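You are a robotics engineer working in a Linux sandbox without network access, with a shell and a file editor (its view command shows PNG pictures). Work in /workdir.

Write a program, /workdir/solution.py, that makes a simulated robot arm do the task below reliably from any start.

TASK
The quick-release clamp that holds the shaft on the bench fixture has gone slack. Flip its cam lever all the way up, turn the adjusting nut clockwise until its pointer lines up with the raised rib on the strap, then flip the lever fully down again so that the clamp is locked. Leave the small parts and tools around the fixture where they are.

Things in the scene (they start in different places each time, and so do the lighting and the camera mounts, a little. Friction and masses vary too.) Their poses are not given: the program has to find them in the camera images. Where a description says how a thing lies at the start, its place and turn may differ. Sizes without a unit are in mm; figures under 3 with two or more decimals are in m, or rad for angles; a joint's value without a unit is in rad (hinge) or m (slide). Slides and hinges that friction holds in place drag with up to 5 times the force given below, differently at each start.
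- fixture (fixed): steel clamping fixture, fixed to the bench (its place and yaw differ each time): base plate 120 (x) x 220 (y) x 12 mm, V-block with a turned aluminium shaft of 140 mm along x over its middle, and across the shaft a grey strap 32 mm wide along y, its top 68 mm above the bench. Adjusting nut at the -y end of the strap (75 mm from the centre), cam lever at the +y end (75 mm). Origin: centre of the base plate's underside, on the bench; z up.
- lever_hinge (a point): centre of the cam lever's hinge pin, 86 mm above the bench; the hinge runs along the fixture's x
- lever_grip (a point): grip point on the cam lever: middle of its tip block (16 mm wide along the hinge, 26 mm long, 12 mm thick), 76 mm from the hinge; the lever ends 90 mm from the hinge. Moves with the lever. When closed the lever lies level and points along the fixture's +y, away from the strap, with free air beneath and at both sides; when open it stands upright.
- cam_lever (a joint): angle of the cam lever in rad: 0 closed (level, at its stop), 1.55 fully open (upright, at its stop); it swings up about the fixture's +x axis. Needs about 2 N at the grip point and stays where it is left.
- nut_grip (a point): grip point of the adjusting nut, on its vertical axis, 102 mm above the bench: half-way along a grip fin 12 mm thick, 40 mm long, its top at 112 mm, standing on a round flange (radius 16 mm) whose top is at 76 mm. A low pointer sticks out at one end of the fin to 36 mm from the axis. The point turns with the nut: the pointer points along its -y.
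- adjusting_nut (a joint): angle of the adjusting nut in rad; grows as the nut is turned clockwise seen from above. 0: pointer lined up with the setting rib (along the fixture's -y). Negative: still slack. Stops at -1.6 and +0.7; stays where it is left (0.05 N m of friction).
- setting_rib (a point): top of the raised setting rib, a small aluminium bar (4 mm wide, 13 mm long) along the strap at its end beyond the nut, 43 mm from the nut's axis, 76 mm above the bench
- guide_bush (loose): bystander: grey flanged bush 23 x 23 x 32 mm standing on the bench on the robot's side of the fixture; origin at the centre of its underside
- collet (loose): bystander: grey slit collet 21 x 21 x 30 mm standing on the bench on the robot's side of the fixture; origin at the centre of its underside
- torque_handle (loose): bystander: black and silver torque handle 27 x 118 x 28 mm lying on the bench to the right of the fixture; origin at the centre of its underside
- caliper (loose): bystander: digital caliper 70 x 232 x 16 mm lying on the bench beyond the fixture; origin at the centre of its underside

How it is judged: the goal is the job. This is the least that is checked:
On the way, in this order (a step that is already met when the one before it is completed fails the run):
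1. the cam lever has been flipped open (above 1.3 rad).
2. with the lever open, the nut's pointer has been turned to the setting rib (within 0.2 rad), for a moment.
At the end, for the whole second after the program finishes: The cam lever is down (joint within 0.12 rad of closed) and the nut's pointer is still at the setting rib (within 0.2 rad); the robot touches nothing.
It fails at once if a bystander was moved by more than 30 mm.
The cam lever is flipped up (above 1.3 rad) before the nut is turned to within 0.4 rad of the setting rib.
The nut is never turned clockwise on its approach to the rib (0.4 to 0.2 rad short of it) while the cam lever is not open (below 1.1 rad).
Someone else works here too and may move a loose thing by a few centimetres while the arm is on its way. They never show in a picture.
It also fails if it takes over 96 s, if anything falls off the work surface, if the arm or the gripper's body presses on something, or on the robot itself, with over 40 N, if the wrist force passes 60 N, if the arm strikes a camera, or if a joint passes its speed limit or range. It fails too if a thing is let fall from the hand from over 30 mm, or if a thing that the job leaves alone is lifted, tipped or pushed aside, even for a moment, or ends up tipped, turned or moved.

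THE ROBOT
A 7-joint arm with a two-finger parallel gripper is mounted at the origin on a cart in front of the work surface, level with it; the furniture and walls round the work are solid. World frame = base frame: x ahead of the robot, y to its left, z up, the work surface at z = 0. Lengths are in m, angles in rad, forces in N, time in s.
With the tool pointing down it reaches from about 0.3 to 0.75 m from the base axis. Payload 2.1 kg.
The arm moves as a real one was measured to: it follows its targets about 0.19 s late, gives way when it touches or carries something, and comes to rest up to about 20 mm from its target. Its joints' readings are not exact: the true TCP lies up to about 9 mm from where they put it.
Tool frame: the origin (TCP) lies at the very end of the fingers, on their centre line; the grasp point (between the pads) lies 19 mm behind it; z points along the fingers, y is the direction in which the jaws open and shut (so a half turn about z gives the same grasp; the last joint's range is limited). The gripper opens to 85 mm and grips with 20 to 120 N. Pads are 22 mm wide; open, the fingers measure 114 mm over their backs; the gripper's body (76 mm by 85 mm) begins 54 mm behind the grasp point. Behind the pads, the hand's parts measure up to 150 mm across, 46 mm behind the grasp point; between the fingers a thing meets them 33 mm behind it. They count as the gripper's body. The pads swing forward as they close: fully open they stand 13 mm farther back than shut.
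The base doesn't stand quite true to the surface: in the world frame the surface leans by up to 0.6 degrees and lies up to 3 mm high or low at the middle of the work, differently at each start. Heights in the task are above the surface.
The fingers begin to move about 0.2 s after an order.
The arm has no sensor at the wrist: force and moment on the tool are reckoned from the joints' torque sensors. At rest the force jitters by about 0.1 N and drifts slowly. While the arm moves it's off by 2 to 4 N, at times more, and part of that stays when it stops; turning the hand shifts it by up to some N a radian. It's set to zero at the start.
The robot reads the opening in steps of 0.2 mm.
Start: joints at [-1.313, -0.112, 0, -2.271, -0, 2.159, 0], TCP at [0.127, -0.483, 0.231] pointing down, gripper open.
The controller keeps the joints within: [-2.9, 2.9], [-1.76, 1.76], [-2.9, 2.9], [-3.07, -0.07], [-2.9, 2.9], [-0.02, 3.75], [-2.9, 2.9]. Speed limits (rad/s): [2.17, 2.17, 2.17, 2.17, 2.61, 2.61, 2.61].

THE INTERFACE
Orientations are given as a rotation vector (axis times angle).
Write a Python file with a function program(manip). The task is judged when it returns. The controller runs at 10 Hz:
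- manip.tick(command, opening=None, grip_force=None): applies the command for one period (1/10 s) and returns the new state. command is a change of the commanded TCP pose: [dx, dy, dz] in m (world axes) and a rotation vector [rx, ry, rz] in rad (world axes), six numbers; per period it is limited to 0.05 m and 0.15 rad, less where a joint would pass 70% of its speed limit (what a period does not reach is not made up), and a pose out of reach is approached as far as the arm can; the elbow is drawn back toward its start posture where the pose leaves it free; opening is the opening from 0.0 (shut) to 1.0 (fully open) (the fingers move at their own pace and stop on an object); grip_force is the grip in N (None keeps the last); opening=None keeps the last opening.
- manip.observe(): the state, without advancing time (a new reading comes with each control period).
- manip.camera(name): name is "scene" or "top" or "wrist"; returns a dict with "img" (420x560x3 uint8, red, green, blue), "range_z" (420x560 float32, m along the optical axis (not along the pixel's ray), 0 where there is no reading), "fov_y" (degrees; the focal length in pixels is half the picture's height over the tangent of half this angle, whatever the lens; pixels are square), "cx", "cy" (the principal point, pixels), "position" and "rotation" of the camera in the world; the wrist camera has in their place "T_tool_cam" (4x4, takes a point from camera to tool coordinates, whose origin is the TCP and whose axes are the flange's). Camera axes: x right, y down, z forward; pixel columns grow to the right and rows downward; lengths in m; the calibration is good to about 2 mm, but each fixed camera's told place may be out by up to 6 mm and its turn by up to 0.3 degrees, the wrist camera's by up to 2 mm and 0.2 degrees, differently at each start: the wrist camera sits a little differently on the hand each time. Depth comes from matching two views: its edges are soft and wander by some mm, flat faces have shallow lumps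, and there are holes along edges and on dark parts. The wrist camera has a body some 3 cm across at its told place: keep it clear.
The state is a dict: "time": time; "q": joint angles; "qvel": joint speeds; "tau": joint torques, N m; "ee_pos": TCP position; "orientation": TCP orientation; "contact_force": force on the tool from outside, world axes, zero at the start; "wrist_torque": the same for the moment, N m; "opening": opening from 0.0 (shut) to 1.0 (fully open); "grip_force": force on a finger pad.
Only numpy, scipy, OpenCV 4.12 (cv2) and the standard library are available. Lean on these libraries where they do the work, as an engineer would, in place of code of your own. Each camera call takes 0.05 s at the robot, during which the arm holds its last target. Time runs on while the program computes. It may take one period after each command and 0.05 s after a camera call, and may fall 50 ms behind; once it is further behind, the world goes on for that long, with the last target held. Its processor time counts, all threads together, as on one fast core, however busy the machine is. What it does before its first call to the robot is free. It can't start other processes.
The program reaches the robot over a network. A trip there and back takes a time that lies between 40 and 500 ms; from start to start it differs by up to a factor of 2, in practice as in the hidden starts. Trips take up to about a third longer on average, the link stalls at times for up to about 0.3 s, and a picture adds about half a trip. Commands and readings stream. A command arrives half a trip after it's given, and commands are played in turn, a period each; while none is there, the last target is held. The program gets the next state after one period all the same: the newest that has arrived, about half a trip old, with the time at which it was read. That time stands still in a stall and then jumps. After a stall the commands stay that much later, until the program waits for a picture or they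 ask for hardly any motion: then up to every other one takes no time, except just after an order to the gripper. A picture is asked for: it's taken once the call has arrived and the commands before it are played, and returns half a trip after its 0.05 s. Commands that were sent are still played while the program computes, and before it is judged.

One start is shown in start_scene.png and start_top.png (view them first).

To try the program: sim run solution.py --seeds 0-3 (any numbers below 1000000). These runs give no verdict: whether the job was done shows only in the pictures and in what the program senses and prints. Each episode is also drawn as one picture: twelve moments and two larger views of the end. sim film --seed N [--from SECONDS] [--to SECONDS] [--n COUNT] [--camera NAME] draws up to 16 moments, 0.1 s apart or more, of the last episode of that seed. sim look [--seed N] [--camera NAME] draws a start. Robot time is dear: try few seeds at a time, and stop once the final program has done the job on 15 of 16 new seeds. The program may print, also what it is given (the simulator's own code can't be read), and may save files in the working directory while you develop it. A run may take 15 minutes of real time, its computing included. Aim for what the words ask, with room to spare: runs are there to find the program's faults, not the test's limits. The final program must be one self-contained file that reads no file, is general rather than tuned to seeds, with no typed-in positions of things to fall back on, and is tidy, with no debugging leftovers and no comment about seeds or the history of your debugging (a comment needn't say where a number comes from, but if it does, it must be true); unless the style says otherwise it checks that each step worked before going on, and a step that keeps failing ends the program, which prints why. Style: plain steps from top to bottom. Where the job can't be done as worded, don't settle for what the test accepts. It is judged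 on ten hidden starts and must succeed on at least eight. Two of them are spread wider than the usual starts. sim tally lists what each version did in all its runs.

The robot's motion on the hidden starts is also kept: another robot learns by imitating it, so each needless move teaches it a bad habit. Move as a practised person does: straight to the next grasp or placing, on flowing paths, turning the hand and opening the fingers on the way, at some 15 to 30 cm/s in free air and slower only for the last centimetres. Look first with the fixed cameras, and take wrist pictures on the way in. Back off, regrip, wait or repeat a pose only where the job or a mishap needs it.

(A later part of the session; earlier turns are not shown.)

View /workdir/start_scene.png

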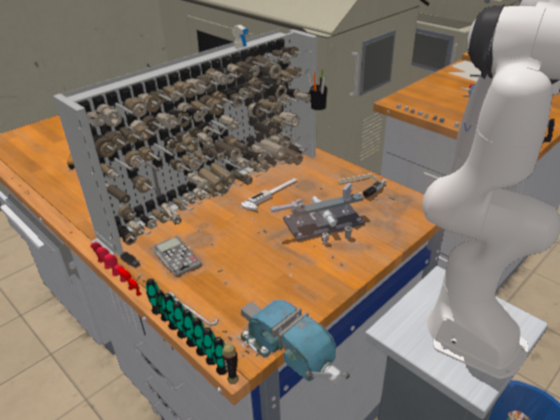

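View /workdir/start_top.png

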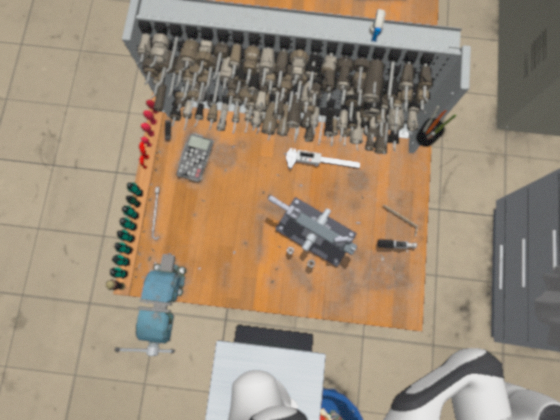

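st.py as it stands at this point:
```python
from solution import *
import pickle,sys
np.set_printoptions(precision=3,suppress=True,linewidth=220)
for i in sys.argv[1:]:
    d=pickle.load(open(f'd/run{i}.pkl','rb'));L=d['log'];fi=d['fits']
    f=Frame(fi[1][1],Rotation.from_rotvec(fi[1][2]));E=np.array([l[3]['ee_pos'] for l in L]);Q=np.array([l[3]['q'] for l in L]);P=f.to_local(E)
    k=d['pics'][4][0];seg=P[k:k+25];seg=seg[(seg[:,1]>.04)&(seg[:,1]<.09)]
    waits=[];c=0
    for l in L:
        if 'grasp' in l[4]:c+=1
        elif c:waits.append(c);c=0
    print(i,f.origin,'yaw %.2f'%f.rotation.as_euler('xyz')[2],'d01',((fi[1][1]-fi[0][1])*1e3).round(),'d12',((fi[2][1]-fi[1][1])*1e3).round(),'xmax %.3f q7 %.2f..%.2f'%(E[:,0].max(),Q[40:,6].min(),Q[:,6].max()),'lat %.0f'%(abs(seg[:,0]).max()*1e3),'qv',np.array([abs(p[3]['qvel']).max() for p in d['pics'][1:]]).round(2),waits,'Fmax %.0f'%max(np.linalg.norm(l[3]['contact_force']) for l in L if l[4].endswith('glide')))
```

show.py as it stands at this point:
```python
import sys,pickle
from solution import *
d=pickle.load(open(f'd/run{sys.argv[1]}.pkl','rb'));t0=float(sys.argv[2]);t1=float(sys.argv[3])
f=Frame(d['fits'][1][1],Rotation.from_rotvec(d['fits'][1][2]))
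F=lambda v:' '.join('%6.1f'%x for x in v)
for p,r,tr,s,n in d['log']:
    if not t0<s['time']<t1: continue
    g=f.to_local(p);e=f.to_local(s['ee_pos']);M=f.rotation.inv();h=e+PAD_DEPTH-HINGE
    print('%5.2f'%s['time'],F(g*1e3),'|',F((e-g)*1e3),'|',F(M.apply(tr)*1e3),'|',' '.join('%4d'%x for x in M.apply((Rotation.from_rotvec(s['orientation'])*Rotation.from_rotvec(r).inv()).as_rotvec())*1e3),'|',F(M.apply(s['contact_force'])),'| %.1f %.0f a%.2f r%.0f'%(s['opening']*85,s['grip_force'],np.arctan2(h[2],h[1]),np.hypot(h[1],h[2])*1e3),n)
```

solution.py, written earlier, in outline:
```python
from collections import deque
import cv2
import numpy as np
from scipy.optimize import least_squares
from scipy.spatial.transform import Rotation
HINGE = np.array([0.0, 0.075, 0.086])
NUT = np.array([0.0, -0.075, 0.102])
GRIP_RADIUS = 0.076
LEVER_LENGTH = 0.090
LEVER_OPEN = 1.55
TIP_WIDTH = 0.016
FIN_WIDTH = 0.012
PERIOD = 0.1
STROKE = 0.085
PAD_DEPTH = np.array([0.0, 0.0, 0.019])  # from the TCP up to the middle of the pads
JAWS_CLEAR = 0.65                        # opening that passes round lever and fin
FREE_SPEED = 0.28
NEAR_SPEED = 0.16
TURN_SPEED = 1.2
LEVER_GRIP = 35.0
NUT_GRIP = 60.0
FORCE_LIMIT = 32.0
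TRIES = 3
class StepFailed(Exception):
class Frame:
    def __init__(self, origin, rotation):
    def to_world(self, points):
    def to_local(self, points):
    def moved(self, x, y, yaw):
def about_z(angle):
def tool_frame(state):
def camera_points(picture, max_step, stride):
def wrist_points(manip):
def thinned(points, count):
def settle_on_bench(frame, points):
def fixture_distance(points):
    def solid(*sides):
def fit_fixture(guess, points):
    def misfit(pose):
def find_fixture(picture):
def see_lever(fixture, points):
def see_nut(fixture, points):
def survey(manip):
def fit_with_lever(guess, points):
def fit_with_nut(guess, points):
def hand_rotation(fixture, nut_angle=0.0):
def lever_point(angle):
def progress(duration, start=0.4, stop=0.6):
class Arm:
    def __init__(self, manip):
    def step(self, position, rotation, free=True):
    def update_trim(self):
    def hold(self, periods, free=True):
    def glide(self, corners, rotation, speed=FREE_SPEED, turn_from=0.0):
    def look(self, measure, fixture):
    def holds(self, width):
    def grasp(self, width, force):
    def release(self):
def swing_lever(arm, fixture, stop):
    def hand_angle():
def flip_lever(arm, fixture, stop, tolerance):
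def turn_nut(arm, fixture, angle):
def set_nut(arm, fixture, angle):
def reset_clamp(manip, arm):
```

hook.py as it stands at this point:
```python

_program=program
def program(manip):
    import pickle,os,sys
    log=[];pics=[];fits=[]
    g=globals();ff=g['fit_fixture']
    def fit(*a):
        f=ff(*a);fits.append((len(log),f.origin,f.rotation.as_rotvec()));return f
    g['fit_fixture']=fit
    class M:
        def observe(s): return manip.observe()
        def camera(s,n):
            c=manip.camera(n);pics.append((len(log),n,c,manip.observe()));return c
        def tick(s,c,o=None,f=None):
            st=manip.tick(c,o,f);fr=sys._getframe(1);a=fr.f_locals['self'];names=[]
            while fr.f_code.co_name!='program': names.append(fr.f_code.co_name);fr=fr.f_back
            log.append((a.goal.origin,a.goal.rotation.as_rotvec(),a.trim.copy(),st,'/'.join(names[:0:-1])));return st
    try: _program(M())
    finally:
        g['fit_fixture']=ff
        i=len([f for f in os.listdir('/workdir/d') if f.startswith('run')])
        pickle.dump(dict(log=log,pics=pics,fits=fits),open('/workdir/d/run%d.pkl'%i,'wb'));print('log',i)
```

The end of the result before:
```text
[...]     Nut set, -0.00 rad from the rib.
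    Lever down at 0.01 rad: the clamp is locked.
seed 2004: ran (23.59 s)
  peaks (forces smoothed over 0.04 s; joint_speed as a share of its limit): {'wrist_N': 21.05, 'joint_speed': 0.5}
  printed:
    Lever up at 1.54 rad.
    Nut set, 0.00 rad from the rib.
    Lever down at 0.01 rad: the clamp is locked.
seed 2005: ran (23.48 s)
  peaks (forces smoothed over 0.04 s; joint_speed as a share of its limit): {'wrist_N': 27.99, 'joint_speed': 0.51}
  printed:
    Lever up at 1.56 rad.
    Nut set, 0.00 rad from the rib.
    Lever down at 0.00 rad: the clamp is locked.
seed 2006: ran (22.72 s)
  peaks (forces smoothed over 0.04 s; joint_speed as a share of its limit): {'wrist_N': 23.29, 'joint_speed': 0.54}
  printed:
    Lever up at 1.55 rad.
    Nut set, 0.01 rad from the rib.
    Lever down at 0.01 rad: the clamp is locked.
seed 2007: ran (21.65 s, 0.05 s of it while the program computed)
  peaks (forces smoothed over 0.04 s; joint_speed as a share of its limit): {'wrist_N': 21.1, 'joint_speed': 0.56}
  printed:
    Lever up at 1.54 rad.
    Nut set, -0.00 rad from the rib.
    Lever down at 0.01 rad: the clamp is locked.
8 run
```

```bash
cd /workdir; sim run solution.py --seeds 2008-2015 | grep -v drawn; python3 - <<'E'
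import cv2,glob,numpy as np
t=[cv2.resize(cv2.imread(glob.glob(f'pics/film_*_{s}.png')[0])[675:],(800,300)) for s in range(2000,2016)]
t+=[t[0]*0]*2
cv2.imwrite('a.png',np.vstack([np.hstack(t[i:i+3]) for i in range(0,18,3)]))
E
sim film --seed 2003 --from 5 --to 22 --n 16 --camera wrist; sim tally
```

View /workdir/a.png

```text
seed 2008: ran (25.68 s, 0.06 s of it while the program computed)
  peaks (forces smoothed over 0.04 s; joint_speed as a share of its limit): {'wrist_N': 27.55, 'joint_speed': 0.49}
  printed:
    Lever up at 1.50 rad.
    Nut set, 0.00 rad from the rib.
    Lever down at 0.01 rad: the clamp is locked.
seed 2009: ran (23.12 s, 0.06 s of it while the program computed)
  peaks (forces smoothed over 0.04 s; joint_speed as a share of its limit): {'wrist_N': 21.35, 'joint_speed': 0.55}
  printed:
    Lever up at 1.53 rad.
    Nut set, 0.00 rad from the rib.
    Lever down at 0.01 rad: the clamp is locked.
seed 2010: ran (23.67 s)
  peaks (forces smoothed over 0.04 s; joint_speed as a share of its limit): {'wrist_N': 21.88, 'joint_speed': 0.55}
  printed:
    Lever up at 1.53 rad.
    Nut set, -0.01 rad from the rib.
    Lever down at 0.01 rad: the clamp is locked.
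seed 2011: ran (22.95 s, 0.05 s of it while the program computed)
  peaks (forces smoothed over 0.04 s; joint_speed as a share of its limit): {'wrist_N': 20.77, 'joint_speed': 0.52}
  printed:
    Lever up at 1.55 rad.
    Nut set, -0.01 rad from the rib.
    Lever down at 0.01 rad: the clamp is locked.
seed 2012: ran (22.42 s, 0.06 s of it while the program computed)
  peaks (forces smoothed over 0.04 s; joint_speed as a share of its limit): {'wrist_N': 22.91, 'joint_speed': 0.51}
  printed:
    Lever up at 1.55 rad.
    Nut set, 0.01 rad from the rib.
    Lever down at 0.00 rad: the clamp is locked.
seed 2013: ran (24.77 s)
  peaks (forces smoothed over 0.04 s; joint_speed as a share of its limit): {'wrist_N': 20.79, 'joint_speed': 0.49}
  printed:
    Lever up at 1.52 rad.
    Nut set, -0.01 rad from the rib.
    Lever down at 0.01 rad: the clamp is locked.
seed 2014: ran (24.26 s)
  peaks (forces smoothed over 0.04 s; joint_speed as a share of its limit): {'wrist_N': 23.1, 'joint_speed': 0.52}
  printed:
    Lever up at 1.52 rad.
    Nut set, -0.01 rad from the rib.
    Lever down at 0.01 rad: the clamp is locked.
seed 2015: ran (22.4 s, 0.05 s of it while the program computed)
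  peaks (forces smoothed over 0.04 s; joint_speed as a share of its limit): {'wrist_N': 19.47, 'joint_speed': 0.51}
  printed:
    Lever up at 1.53 rad.
    Nut set, -0.01 rad from the rib.
    Lever down at 0.01 rad: the clamp is locked.
8 run
picture: /workdir/pics/part_0_2003.png
version 1, cap.py: 6 runs, on seeds 0-5; peak wrist force 0 N, highest fall 0 mm, largest shift of a thing to be left alone 0 mm
version 2, pr.py: 2 runs, on seeds 0-1; peak wrist force 1 N, highest fall 0 mm, largest shift of a thing to be left alone 0 mm
version 3, dev.py: 1 runs, on seeds 0; peak wrist force 12 N, highest fall 0 mm, largest shift of a thing to be left alone 0 mm
version 4, dev.py: 2 runs, on seeds 1-2; peak wrist force 38 N, highest fall 0 mm, largest shift of a thing to be left alone 0 mm
version 5, dev.py: 4 runs, on seeds 2-5; peak wrist force 28 N, highest fall 0 mm, largest shift of a thing to be left alone 0 mm
version 6, devf.py: 1 runs, on seeds 6; peak wrist force 10 N, highest fall 0 mm, largest shift of a thing to be left alone 0 mm
version 7, devf.py: 1 runs, on seeds 6; peak wrist force 22 N, highest fall 0 mm, largest shift of a thing to be left alone 0 mm
version 8, dev.py: 8 runs, on seeds 100-107; peak wrist force 29 N, highest fall 0 mm, largest shift of a thing to be left alone 0 mm
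version 9, solution.py as it stands: 16 runs, on seeds 2000-2015; peak wrist force 31 N, highest fall 0 mm, largest shift of a thing to be left alone 0 mm
```

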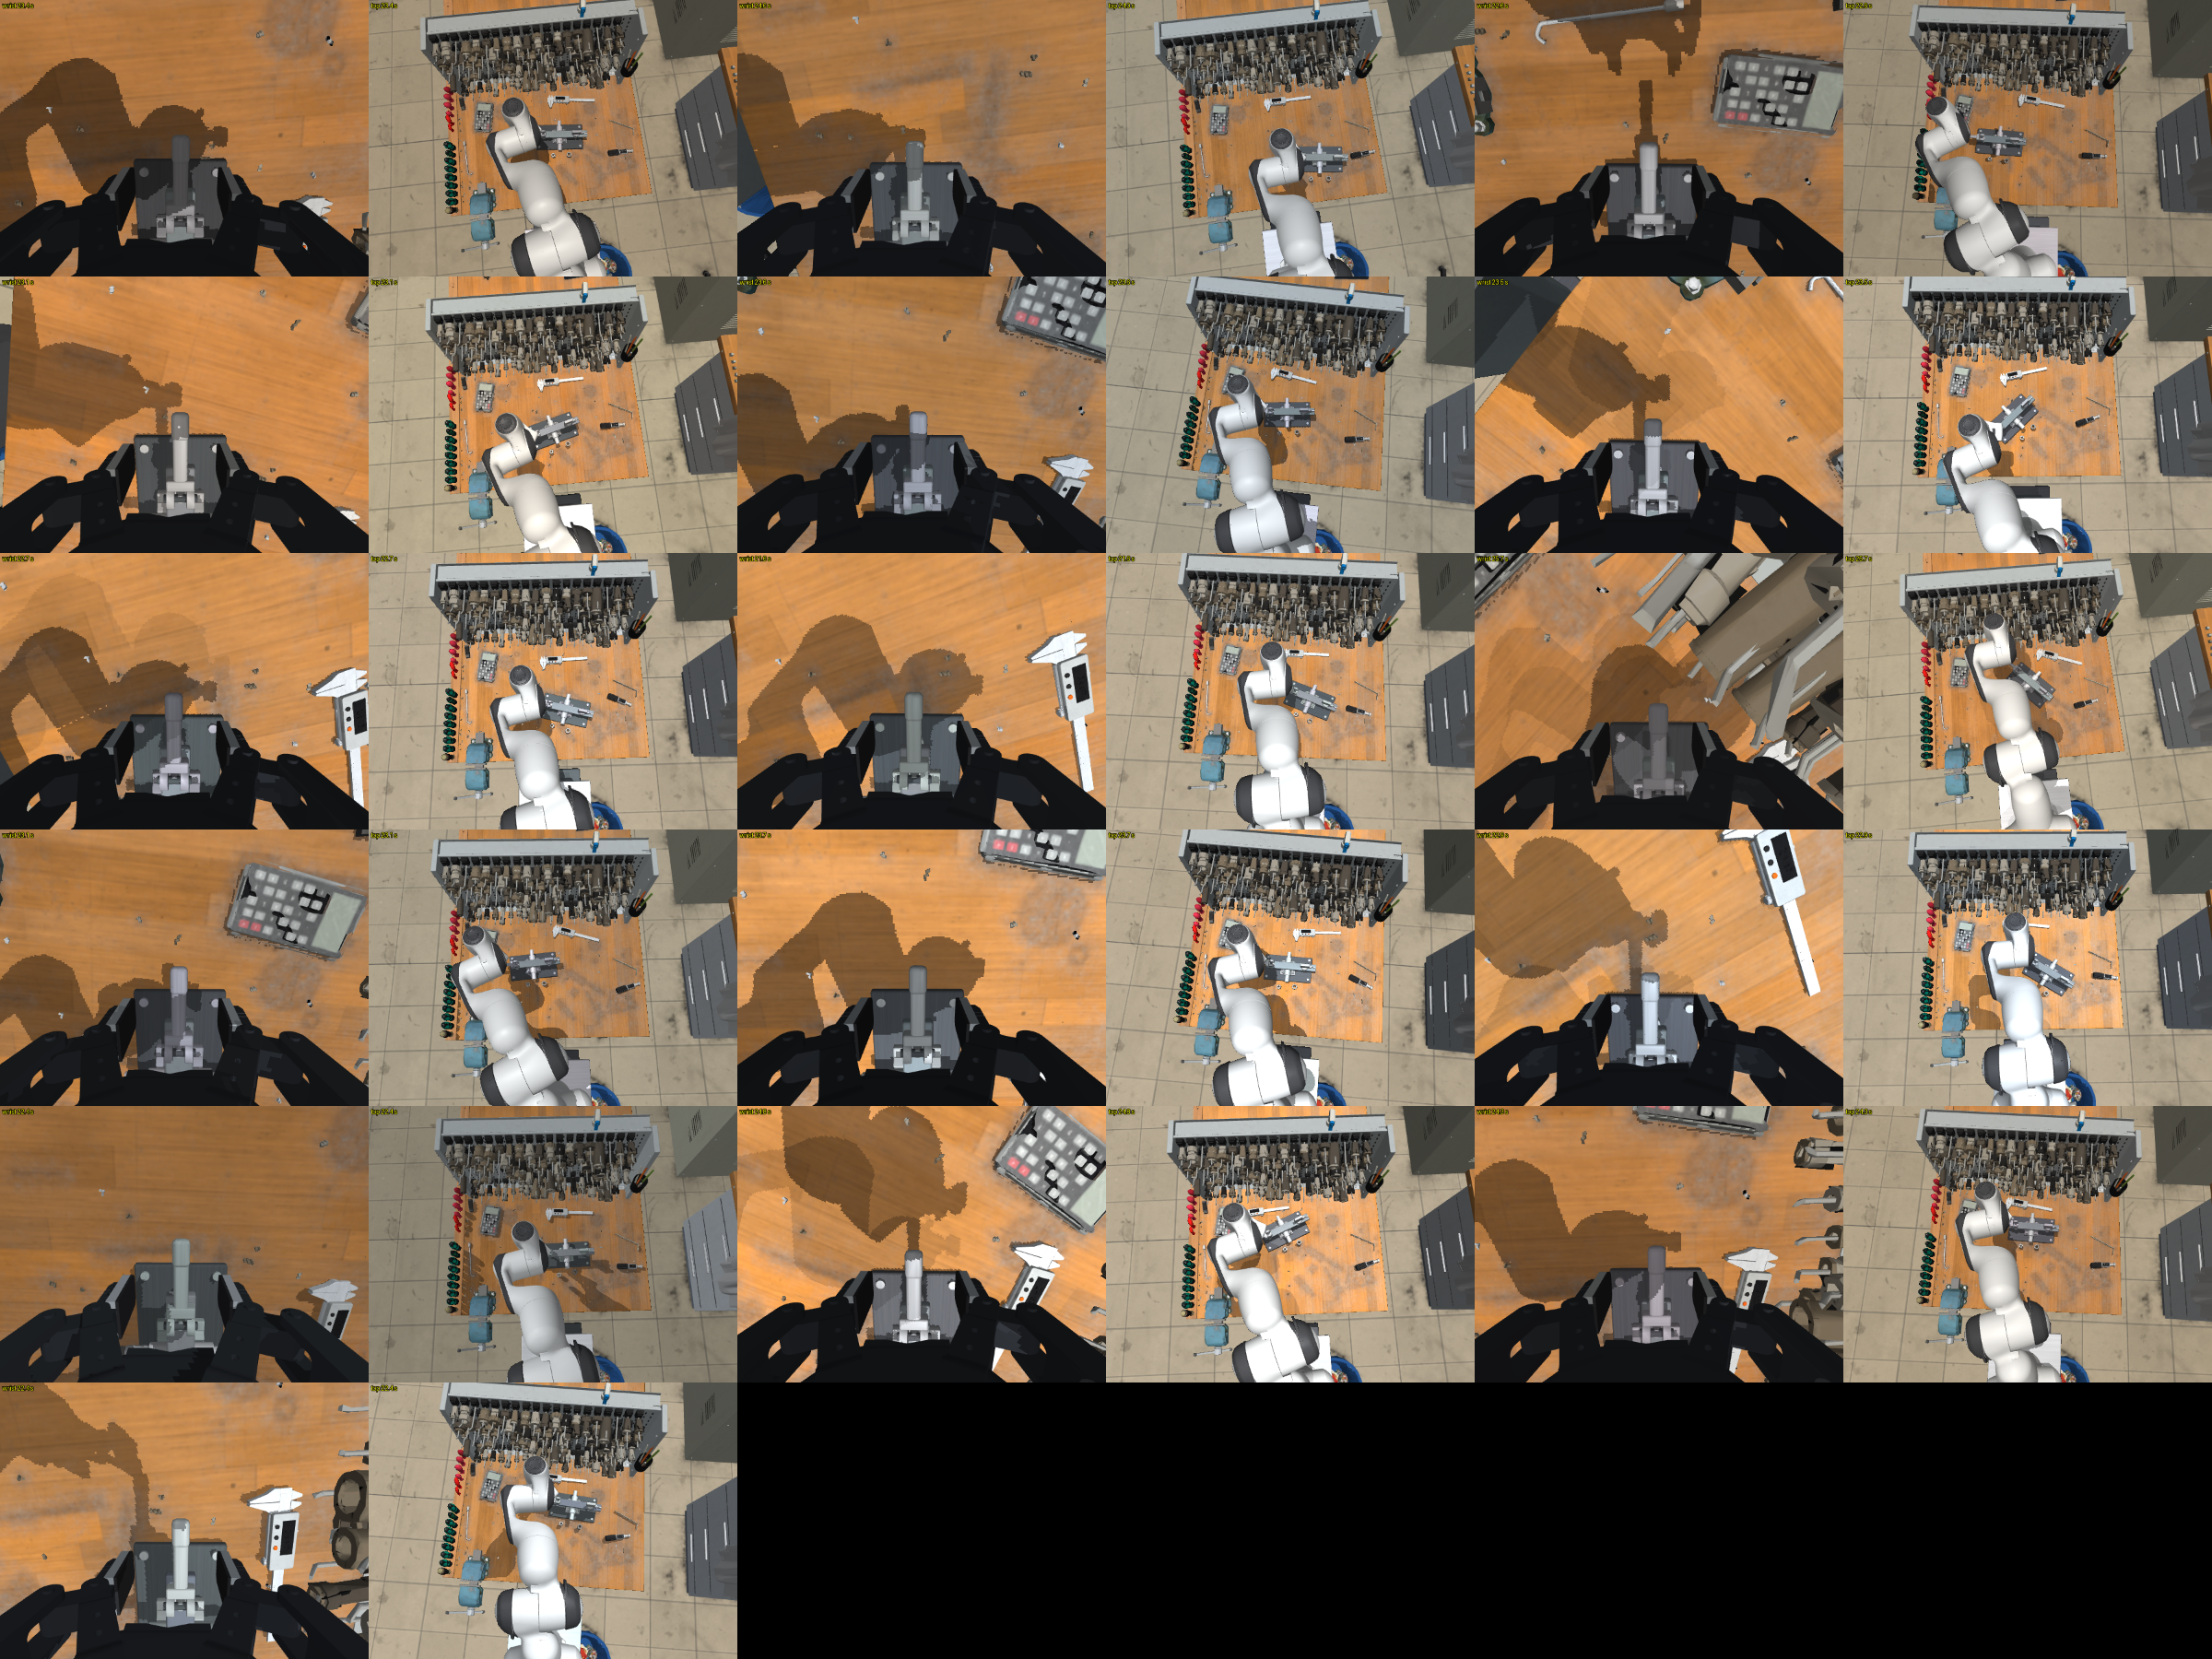

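```bash
cd /workdir; cat solution.py hook.py | sed 's/^    try: _program(M())/    try:\n        _program(M())\n        for _ in range(12): s=manip.tick([0]*6)\n        print(s["ee_pos"],s["contact_force"],log[-1][0]+log[-1][2]);pics.append((len(log),"wrist",manip.camera("wrist"),manip.observe()))/' > dev.py; sim run dev.py --seeds 2008; python3 st.py 15; python3 show.py 15 3 8 | sed 's/reset_clamp.//';python3 show.py 15 20 30 | sed 's/reset_clamp.//'
cat > cl.py <<'E'
from solution import *
import pickle
d=pickle.load(open('d/run15.pkl','rb'))
class M:
    def camera(s,n): return s.c
    def observe(s): return s.b
A=[]
for _,n,c,b in d['pics']:
    if n=='wrist':
        T=c['T_tool_cam'];p=camera_points(c,.008,1)@T[:3,:3].T+T[:3,3];w=tool_frame(b).to_world(p);A.append(w[(np.hypot(p[:,0]/.045,p[:,1]/.085)>1.0)|(p[:,2]>.01)])
A=np.vstack(A);A=A[(A[:,0]>.74)&(A[:,2]>.11)];print('rack front',np.percentile(A[:,0],[.1,1]),'top seen',A[:,2].max())
s=d['pics'][-1][3];t=tool_frame(s)
for n,p in dict(cam=[-.067,-.005,-.143],k1=[0,.07,-.065],k2=[0,-.07,-.065]).items(): w=t.to_world(np.array(p));print(n,w,np.linalg.norm(A-w,axis=1).min())
E
python3 cl.py; cp $(ls -t pics/film_*_2008.png|head -1) b.png
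```

View /workdir/b.png

```text
seed 2008: ran (27.13 s, 0.08 s of it while the program computed)
  peaks (forces smoothed over 0.04 s; joint_speed as a share of its limit): {'wrist_N': 25.65, 'joint_speed': 0.49}
  printed:
    Lever up at 1.49 rad.
    Nut set, 0.00 rad from the rib.
    Lever down at 0.01 rad: the clamp is locked.
    [0.71514044 0.07808851 0.11557742] [-18.7872058   -2.41842933  -2.52403251] [0.73217773 0.07856268 0.13164239]
    log 15
seed 2008 drawn, picture: /workdir/pics/film_42_2008.png
1 run
15 [ 0.609 -0.036  0.   ] yaw -0.80 d01 [11. -2.  1.] d12 [-1.  1.  1.] xmax 0.722 q7 1.01..2.54 lat 5 qv [0.12 0.07 0.   0.01 0.03 0.  ] [10, 10, 13] Fmax 12
 3.09   -6.4   44.0  166.6 |   -6.3  -93.2   18.3 |    2.4    0.4   -0.9 |   -2   -9  141 |    0.3   -3.0    2.1 | 55.3 0 a2.38 r171 glide
 3.19   -6.6   60.6  162.5 |   -5.8  -81.9   18.0 |    2.4   -1.0   -0.7 |    4  -13  127 |    0.3   -3.6    0.3 | 55.3 0 a2.27 r149 glide
 3.29   -6.9   70.3  159.8 |   -5.8  -64.9   15.9 |    2.3    0.8   -0.9 |    8  -13  104 |    0.0   -3.3    1.9 | 55.3 0 a2.14 r129 glide
 3.39   -7.0   74.2  158.6 |   -6.4  -44.6   11.6 |    2.3    0.2   -0.7 |   10   -9   77 |   -0.5   -2.2    0.9 | 55.3 0 a1.99 r113 glide
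 3.48   -7.0   74.6  158.5 |   -6.7  -27.2    6.2 |    2.5   -0.6   -0.3 |   11   -4   53 |    0.2   -1.7    0.8 | 55.3 0 a1.85 r102 glide
 3.59   -7.0   74.6  158.5 |   -6.4  -12.1    0.1 |    3.7   -0.8    0.5 |   10    0   34 |    0.5   -2.3   -0.8 | 55.3 0 a1.71 r92 hold
 3.96   -6.9   75.1  158.4 |    2.4   -4.6   -4.8 |    4.6    0.6    1.6 |    1   -5   17 |   -1.1   -3.2    0.5 | 55.3 0 a1.62 r87 glide
 4.06   -6.5   79.5  157.5 |    2.9   -9.0   -3.1 |    1.1    0.9    3.5 |    0   -5   17 |   -0.7   -2.9   -0.3 | 55.3 0 a1.62 r88 glide
 4.17   -5.6   89.1  155.2 |    2.5  -18.5   -0.3 |    0.2    0.9    4.1 |    0   -5   18 |   -0.6   -3.3   -0.6 | 55.3 0 a1.62 r88 glide
 4.27   -4.5  102.1  150.6 |    1.9  -31.0    5.0 |   -0.6    2.4    4.4 |   -3   -5   20 |   -0.2   -4.2    0.0 | 55.3 0 a1.61 r89 glide
 4.37   -3.3  114.9  144.0 |   -0.1  -40.8   12.8 |   -1.6    2.9    4.5 |   -5   -5   24 |    0.1   -3.8   -0.1 | 55.3 0 a1.58 r90 glide
 4.46   -2.2  126.3  135.3 |   -2.6  -46.3   22.3 |   -1.9    1.9    4.4 |   -6   -5   27 |   -0.7   -3.7    0.5 | 55.3 0 a1.52 r91 glide
 4.56   -1.4  135.8  124.5 |   -5.0  -45.3   32.4 |   -1.5    1.6    3.6 |   -6   -6   28 |   -0.3   -4.4    0.3 | 55.3 0 a1.40 r91 glide
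 4.66   -0.7  142.9  112.0 |   -7.2  -39.6   41.0 |   -0.6    0.6    2.3 |   -4   -6   29 |   -0.8   -3.7    1.2 | 55.3 0 a1.25 r91 glide
 4.77   -0.3  147.6   98.7 |   -8.7  -31.3   45.8 |    1.0    0.4    0.9 |   -4   -3   29 |    0.0   -3.5    1.6 | 55.3 0 a1.08 r88 glide
 4.87   -0.1  149.9   86.6 |   -9.2  -24.7   46.7 |    2.7   -0.5    1.2 |   -9    1   29 |    0.3   -3.3    0.4 | 55.3 0 a0.92 r83 glide
 4.97   -0.0  150.7   77.6 |   -8.8  -20.0   42.6 |    4.3    0.0    2.1 |  -17    8   28 |    1.4   -1.0    2.3 | 55.3 0 a0.76 r77 glide
 5.07   -0.0  150.9   72.3 |   -7.6  -17.0   33.7 |    5.7    1.7    3.6 |  -25   13   27 |   -0.2   -1.9    1.6 | 55.3 0 a0.58 r71 glide
 5.17   -0.0  150.9   70.1 |   -5.1  -14.6   21.9 |    6.6    4.8    4.0 |  -28   13   26 |    1.1   -3.8    0.5 | 55.3 0 a0.39 r66 glide
 5.27   -0.0  150.9   69.9 |   -2.4  -13.1   10.7 |    6.7    7.6    4.5 |  -30   11   24 |    0.1   -3.2    0.0 | 55.3 0 a0.21 r64 glide
 5.37   -0.0  150.9   69.9 |   -0.4  -11.5    3.4 |    6.3   10.1    3.8 |  -31   11   21 |    0.2   -3.7    0.7 | 55.3 0 a0.10 r65 flip_lever/grasp/hold
 5.47   -0.0  150.9   69.9 |    1.2   -8.8    0.6 |    5.7   11.8    4.1 |  -30   10   18 |    0.5   -3.7    1.4 | 55.3 0 a0.05 r67 flip_lever/grasp/hold
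 5.56   -0.0  150.9   69.9 |    2.4   -5.1    0.7 |    4.9   12.4    3.8 |  -26    7   16 |   -0.6   -2.4    0.2 | 55.3 0 a0.05 r71 flip_lever/grasp/hold
 5.66   -0.0  150.9   69.9 |    1.6   -3.3    0.6 |    4.1   12.0    3.8 |  -25    7   13 |   -3.3   -7.5    0.5 | 55.3 0 a0.05 r73 flip_lever/grasp/hold
 5.77   -0.0  150.9   69.9 |    0.6   -2.4    0.4 |    4.1   11.9    3.6 |  -26    7   11 |   -4.2   -7.8    0.9 | 55.3 0 a0.04 r74 flip_lever/grasp/hold
 5.86   -0.0  150.9   69.9 |   -0.1   -1.7    0.3 |    4.3   12.0    3.5 |  -26    7   10 |   -3.7   -7.4    0.8 | 55.3 0 a0.04 r74 flip_lever/grasp/hold
 5.96   -0.0  150.9   69.9 |   -0.6   -1.3    0.2 |    4.3   12.0    3.5 |  -26    7    8 |   -3.0   -7.8    0.6 | 51.8 0 a0.04 r75 flip_lever/grasp/hold
 6.07   -0.0  150.9   69.9 |   -0.8   -1.1    0.1 |    4.3   12.0    3.5 |  -27    7    6 |   -5.6  -11.1    3.2 | 35.8 0 a0.04 r75 flip_lever/grasp/hold
 6.16   -0.0  150.9   69.9 |   -1.0   -1.0   -0.1 |    4.3   12.0    3.5 |  -27    7    4 |   -5.6  -11.3    3.4 | 22.1 0 a0.04 r75 flip_lever/grasp/hold
 6.27   -0.0  150.9   69.9 |   -3.7   -0.8   -0.7 |    4.3   12.0    3.5 |  -31   12    2 |   -1.7   -7.4    3.0 | 15.3 41 a0.03 r75 flip_lever/grasp/hold
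 6.36   -0.0  149.6   81.3 |   -3.6    0.4  -12.2 |    4.3   12.0    3.5 |  -33    9    3 |   -2.3   -7.6    3.9 | 15.3 41 a0.03 r75 flip_lever/swing_lever
 6.47   -0.0  146.4   93.0 |   -3.6    3.7  -24.0 |    4.3   12.0    3.5 |  -34    9    2 |   -2.2   -7.9    4.2 | 15.3 41 a0.03 r75 flip_lever/swing_lever
 6.57   -0.0  141.3  104.1 |   -3.5    8.8  -35.0 |    4.3   12.0    3.5 |  -34    9    1 |   -2.7   -8.3    2.1 | 15.3 41 a0.03 r75 flip_lever/swing_lever
 6.67   -0.0  135.4  114.7 |   -3.5   14.7  -45.1 |    4.3   12.0    3.5 |  -34   10    1 |   -2.6   -7.4   -1.8 | 15.3 40 a0.03 r75 flip_lever/swing_lever
 6.76   -0.0  129.4  125.2 |   -3.4   20.7  -53.8 |    4.3   12.0    3.5 |  -32   12    1 |   -2.9   -6.5   -7.2 | 15.3 39 a0.06 r75 flip_lever/swing_lever
 6.86   -0.0  122.7  135.4 |   -3.2   27.3  -61.3 |    4.3   12.0    3.5 |  -29   16    1 |   -4.4   -5.4   -9.5 | 15.3 39 a0.09 r75 flip_lever/swing_lever
 6.97   -0.0  115.1  145.0 |   -3.1   34.1  -64.4 |    4.3   12.0    3.5 |  -27   19    1 |   -5.6   -4.0  -10.1 | 15.3 40 a0.18 r75 flip_lever/swing_lever
 6.99   -0.0  105.1  152.6 |   -3.0   43.7  -69.9 |    4.3   12.0    3.5 |  -27   20    1 |   -5.7   -4.1   -9.7 | 15.3 40 a0.21 r75 flip_lever/swing_lever
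 6.99   -0.0   97.4  161.3 |   -3.0   51.4  -78.6 |    4.3   12.0    3.5 |  -27   20    1 |   -5.7   -4.1   -9.7 | 15.3 40 a0.21 r75 flip_lever/swing_lever
 7.27   -0.0   90.2  170.5 |   -2.4   46.8  -59.6 |    4.3   12.0    3.5 |  -27   18    4 |   -6.1   -4.8  -11.4 | 15.3 41 a0.62 r76 flip_lever/swing_lever
 7.36   -0.0   77.0  166.2 |   -2.3   55.8  -49.8 |    4.3   12.0    3.5 |  -28   16    4 |   -4.2   -2.8  -10.4 | 15.3 41 a0.71 r76 flip_lever/swing_lever
 7.47   -0.0   71.6  167.2 |   -2.1   57.4  -46.5 |    4.3   12.0    3.5 |  -28   15    4 |   -3.3   -0.8  -11.3 | 15.3 41 a0.78 r76 flip_lever/swing_lever
 7.56   -0.0   67.3  167.7 |   -1.9   57.5  -42.7 |    4.3   12.0    3.5 |  -27   15    4 |   -4.6   -0.3  -12.8 | 15.3 41 a0.86 r76 flip_lever/swing_lever
 7.67   -0.0   62.5  166.4 |   -1.7   55.4  -35.8 |    4.3   12.0    3.5 |  -27   16    5 |   -4.5   -0.4  -13.7 | 15.3 41 a0.98 r77 flip_lever/swing_lever
 7.76   -0.0   56.1  161.7 |   -1.7   54.4  -26.5 |    4.3   12.0    3.5 |  -28   17    5 |   -4.5    1.5  -12.6 | 15.3 42 a1.09 r77 flip_lever/swing_lever
 7.87    0.0   50.6  157.1 |   -1.6   50.9  -17.5 |    4.3   12.0    3.5 |  -30   20    5 |   -3.9    2.9  -12.0 | 15.3 42 a1.22 r77 flip_lever/swing_lever
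 7.97   -0.0   45.6  151.6 |   -1.6   50.2   -9.9 |    4.3   12.0    3.5 |  -28   20    5 |   -3.5    3.5  -12.1 | 15.3 42 a1.30 r78 flip_lever/swing_lever
20.06   -0.0  147.4  108.0 |   -2.0  -57.7   31.5 |   -0.4    1.1    6.8 |  -27    8   13 |    0.2  -12.2    5.2 | 15.3 41 a1.37 r74 flip_lever/swing_lever
20.16   -0.0  156.0   99.5 |   -2.1  -58.2   38.5 |   -0.4    1.1    6.8 |  -28    7   12 |   -0.9  -12.1    6.0 | 15.3 42 a1.26 r75 flip_lever/swing_lever
20.26   -0.0  162.5   90.9 |   -2.2  -53.7   43.7 |   -0.4    1.1    6.8 |  -26    4   12 |   -0.5  -10.6    8.1 | 15.3 42 a1.11 r76 flip_lever/swing_lever
20.36   -0.0  166.2   82.6 |   -2.3  -45.8   46.4 |   -0.4    1.1    6.8 |  -23    2   13 |    0.4   -8.3    8.2 | 15.3 41 a0.94 r77 flip_lever/swing_lever
20.46   -0.0  167.3   75.4 |   -2.5  -35.8   45.9 |   -0.4    1.1    6.8 |  -22    0   13 |    0.6   -8.7    8.4 | 15.3 41 a0.77 r78 flip_lever/swing_lever
20.56   -0.0  166.3   70.0 |   -2.7  -25.6   42.2 |   -0.4    1.1    6.8 |  -22    0   14 |   -0.4   -6.3    8.4 | 15.3 41 a0.60 r80 flip_lever/swing_lever
20.66   -0.0  162.2   63.7 |   -3.0  -14.6   39.2 |   -0.4    1.1    6.8 |  -23    2   14 |    0.1   -6.0    7.5 | 15.3 41 a0.46 r81 flip_lever/swing_lever
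20.75   -0.0  158.3   58.6 |   -3.2   -6.6   36.9 |   -0.4    1.1    6.8 |  -25    4   15 |    0.6   -2.8    8.6 | 15.3 41 a0.36 r82 flip_lever/swing_lever
20.84   -0.0  156.0   54.6 |   -3.4   -1.8   35.3 |   -0.4    1.1    6.8 |  -27    5   16 |   -0.3   -1.9    8.0 | 15.3 41 a0.28 r82 flip_lever/swing_lever
20.96   -0.0  154.4   51.0 |   -3.3    0.2   37.8 |   -0.4    1.1    6.8 |  -27    5   15 |   -4.8   -9.2   14.1 | 15.3 40 a0.27 r83 flip_lever/swing_lever
21.06   -0.0  154.5   47.8 |   -3.3    0.0   40.9 |   -0.4    1.1    6.8 |  -27    5   15 |   -4.6   -7.9   16.1 | 15.3 40 a0.27 r82 flip_lever/swing_lever
21.16   -0.0  154.9   44.6 |   -3.3   -0.3   43.8 |   -0.4    1.1    6.8 |  -26    5   15 |   -6.2   -9.1   19.9 | 15.3 40 a0.26 r82 flip_lever/swing_lever
21.25   -0.0  155.2   41.5 |   -3.3   -0.0   45.3 |   -0.4    1.1    6.8 |  -23    3   15 |   -4.8   -4.5   12.6 | 15.3 41 a0.24 r83 flip_lever/swing_lever
21.36   -0.0  154.9   38.2 |   -3.5    2.3   43.3 |   -0.4    1.1    6.8 |  -14   -1   17 |   -6.0   -5.4   13.4 | 15.3 41 a0.17 r83 flip_lever/swing_lever
21.46   -0.0  152.6   34.8 |   -3.5    5.7   42.6 |   -0.4    1.1    6.8 |   -9   -5   18 |   -6.1   -6.1   13.7 | 15.3 41 a0.12 r84 flip_lever/swing_lever
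21.56    0.0  151.0   31.6 |   -3.5    8.1   43.0 |   -0.4    1.1    6.8 |   -6   -6   18 |   -5.9   -5.7   14.2 | 15.3 41 a0.09 r84 flip_lever/swing_lever
21.65   -0.0  151.0   28.4 |   -3.5    8.5   44.1 |   -0.4    1.1    6.8 |   -5   -7   18 |   -5.7   -3.6   14.8 | 15.3 41 a0.06 r85 flip_lever/swing_lever
21.75   -0.0  151.0   25.2 |   -3.5    8.9   44.5 |   -0.4    1.1    6.8 |   -3   -8   17 |   -5.2   -1.6   14.2 | 15.3 41 a0.03 r85 flip_lever/swing_lever
21.86    0.0  151.0   22.0 |   -3.6    9.4   43.6 |   -0.4    1.1    6.8 |   -1   -9   15 |   -6.0   -2.8   14.0 | 15.3 41 a-0.02 r85 flip_lever/swing_lever
21.95   -0.0  150.2   18.8 |   -3.6   10.5   43.0 |   -0.4    1.1    6.8 |    0   -9   15 |   -6.1   -1.9   12.9 | 15.3 41 a-0.06 r86 flip_lever/swing_lever
22.04   -0.0  148.0   15.7 |   -3.7   12.8   41.7 |   -0.4    1.1    6.8 |    0  -10   15 |   -5.6   -2.4   11.6 | 15.3 41 a-0.11 r86 flip_lever/swing_lever
22.15   -0.0  145.4   12.7 |   -3.7   15.5   43.1 |   -0.4    1.1    6.8 |    0  -10   15 |   -8.8   -8.8   19.6 | 15.3 42 a-0.13 r87 flip_lever/swing_lever
22.26    0.0  144.2    9.7 |   -3.7   16.6   46.1 |   -0.4    1.1    6.8 |    0  -10   15 |   -7.8   -7.7   20.6 | 15.3 42 a-0.13 r87 flip_lever/swing_lever
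22.35   -0.0  143.8    6.5 |   -3.8   17.0   49.2 |   -0.4    1.1    6.8 |    0  -10   15 |   -6.6   -5.8   21.8 | 15.3 43 a-0.13 r86 flip_lever/swing_lever
22.46   -0.0  143.3    3.3 |   -3.8   17.4   52.3 |   -0.4    1.1    6.8 |    0  -10   15 |   -6.3   -4.6   23.3 | 15.3 43 a-0.13 r86 flip_lever/swing_lever
22.54   -1.9  152.0   29.5 |   -1.8    8.7   26.1 |   -0.4    1.1    6.8 |    0    0    0 |   -5.8   -3.2   24.2 | 15.3 43 a-0.13 r86 flip_lever/release
22.65   -3.8  160.7   55.7 |    0.1   -0.0   -0.2 |   -0.4    1.1    6.8 |    0    0    0 |   -5.3   -2.4   25.8 | 15.3 43 a-0.13 r86 flip_lever/release
22.75   -3.8  160.7   55.7 |    0.2    0.1    0.0 |   -0.4    1.1    6.8 |    0    0    0 |   -3.8   -1.0   20.9 | 15.3 43 a-0.13 r87 flip_lever/release
22.85   -3.8  160.7   55.7 |    0.1    0.5    0.9 |   -0.4    1.1    6.8 |    1   -1    0 |   -0.7   -3.1    8.7 | 15.3 41 a-0.12 r87 flip_lever/release
23.24   -3.7  160.7   56.2 |   -2.7   -2.6   -0.9 |   -0.4    1.1    6.8 |  -10    7    0 |   -3.0   -8.3    1.3 | 55.1 0 a-0.14 r84 glide
23.34   -3.7  160.7   60.5 |   -2.9   -2.7   -5.2 |    2.9    2.9    5.8 |  -10    8    0 |   -2.9   -8.2    0.0 | 55.3 0 a-0.14 r84 glide
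23.43   -3.5  160.8   70.2 |   -3.1   -2.7  -14.9 |    3.4    3.4    5.9 |  -10    8    0 |   -2.8   -8.0    0.1 | 55.3 0 a-0.14 r84 glide
23.54   -3.3  160.9   83.7 |   -3.3   -2.8  -28.4 |    3.9    3.8    5.9 |  -10    8    0 |   -2.9   -8.1    0.2 | 55.3 0 a-0.14 r84 glide
23.64   -3.1  160.9   97.4 |   -3.6   -3.0  -41.7 |    4.4    4.3    6.0 |  -11    8    0 |   -2.8   -8.4   -1.5 | 55.3 0 a-0.14 r84 glide
23.74   -2.9  161.0  109.4 |   -3.9   -3.4  -51.0 |    4.9    4.8    5.8 |  -16   12    0 |   -4.2   -8.3   -1.8 | 55.3 0 a-0.10 r83 glide
23.83   -2.8  161.0  118.2 |   -4.2   -3.9  -53.2 |    5.5    5.5    5.9 |  -21   15    0 |   -4.6   -8.1   -2.8 | 55.3 0 a-0.03 r82 glide
23.94   -2.7  161.1  123.4 |   -4.4   -4.5  -46.2 |    6.1    6.2    5.2 |  -25   18    0 |   -7.0   -9.1   -3.0 | 55.3 0 a0.12 r82 glide
24.04   -2.6  161.1  125.4 |   -4.1   -4.4  -34.9 |    6.9    7.2    5.4 |  -26   18    0 |   -4.9   -7.4   -2.8 | 55.3 0 a0.28 r85 glide
24.13   -2.6  161.1  125.6 |   -3.9   -4.5  -23.3 |    7.4    7.9    5.0 |  -28   19    0 |   -5.7   -7.6   -2.5 | 55.3 0 a0.41 r89 glide
rack front [0.75527214 0.76181102] top seen 0.21024204746800235
cam [0.7680235  0.12471293 0.2569683 ] 0.052484860154136975
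k1 [0.66663755 0.12909181 0.1801587 ] 0.09805272546832047
k2 [0.76531407 0.0297826  0.18094928] 0.006384253428151322
```

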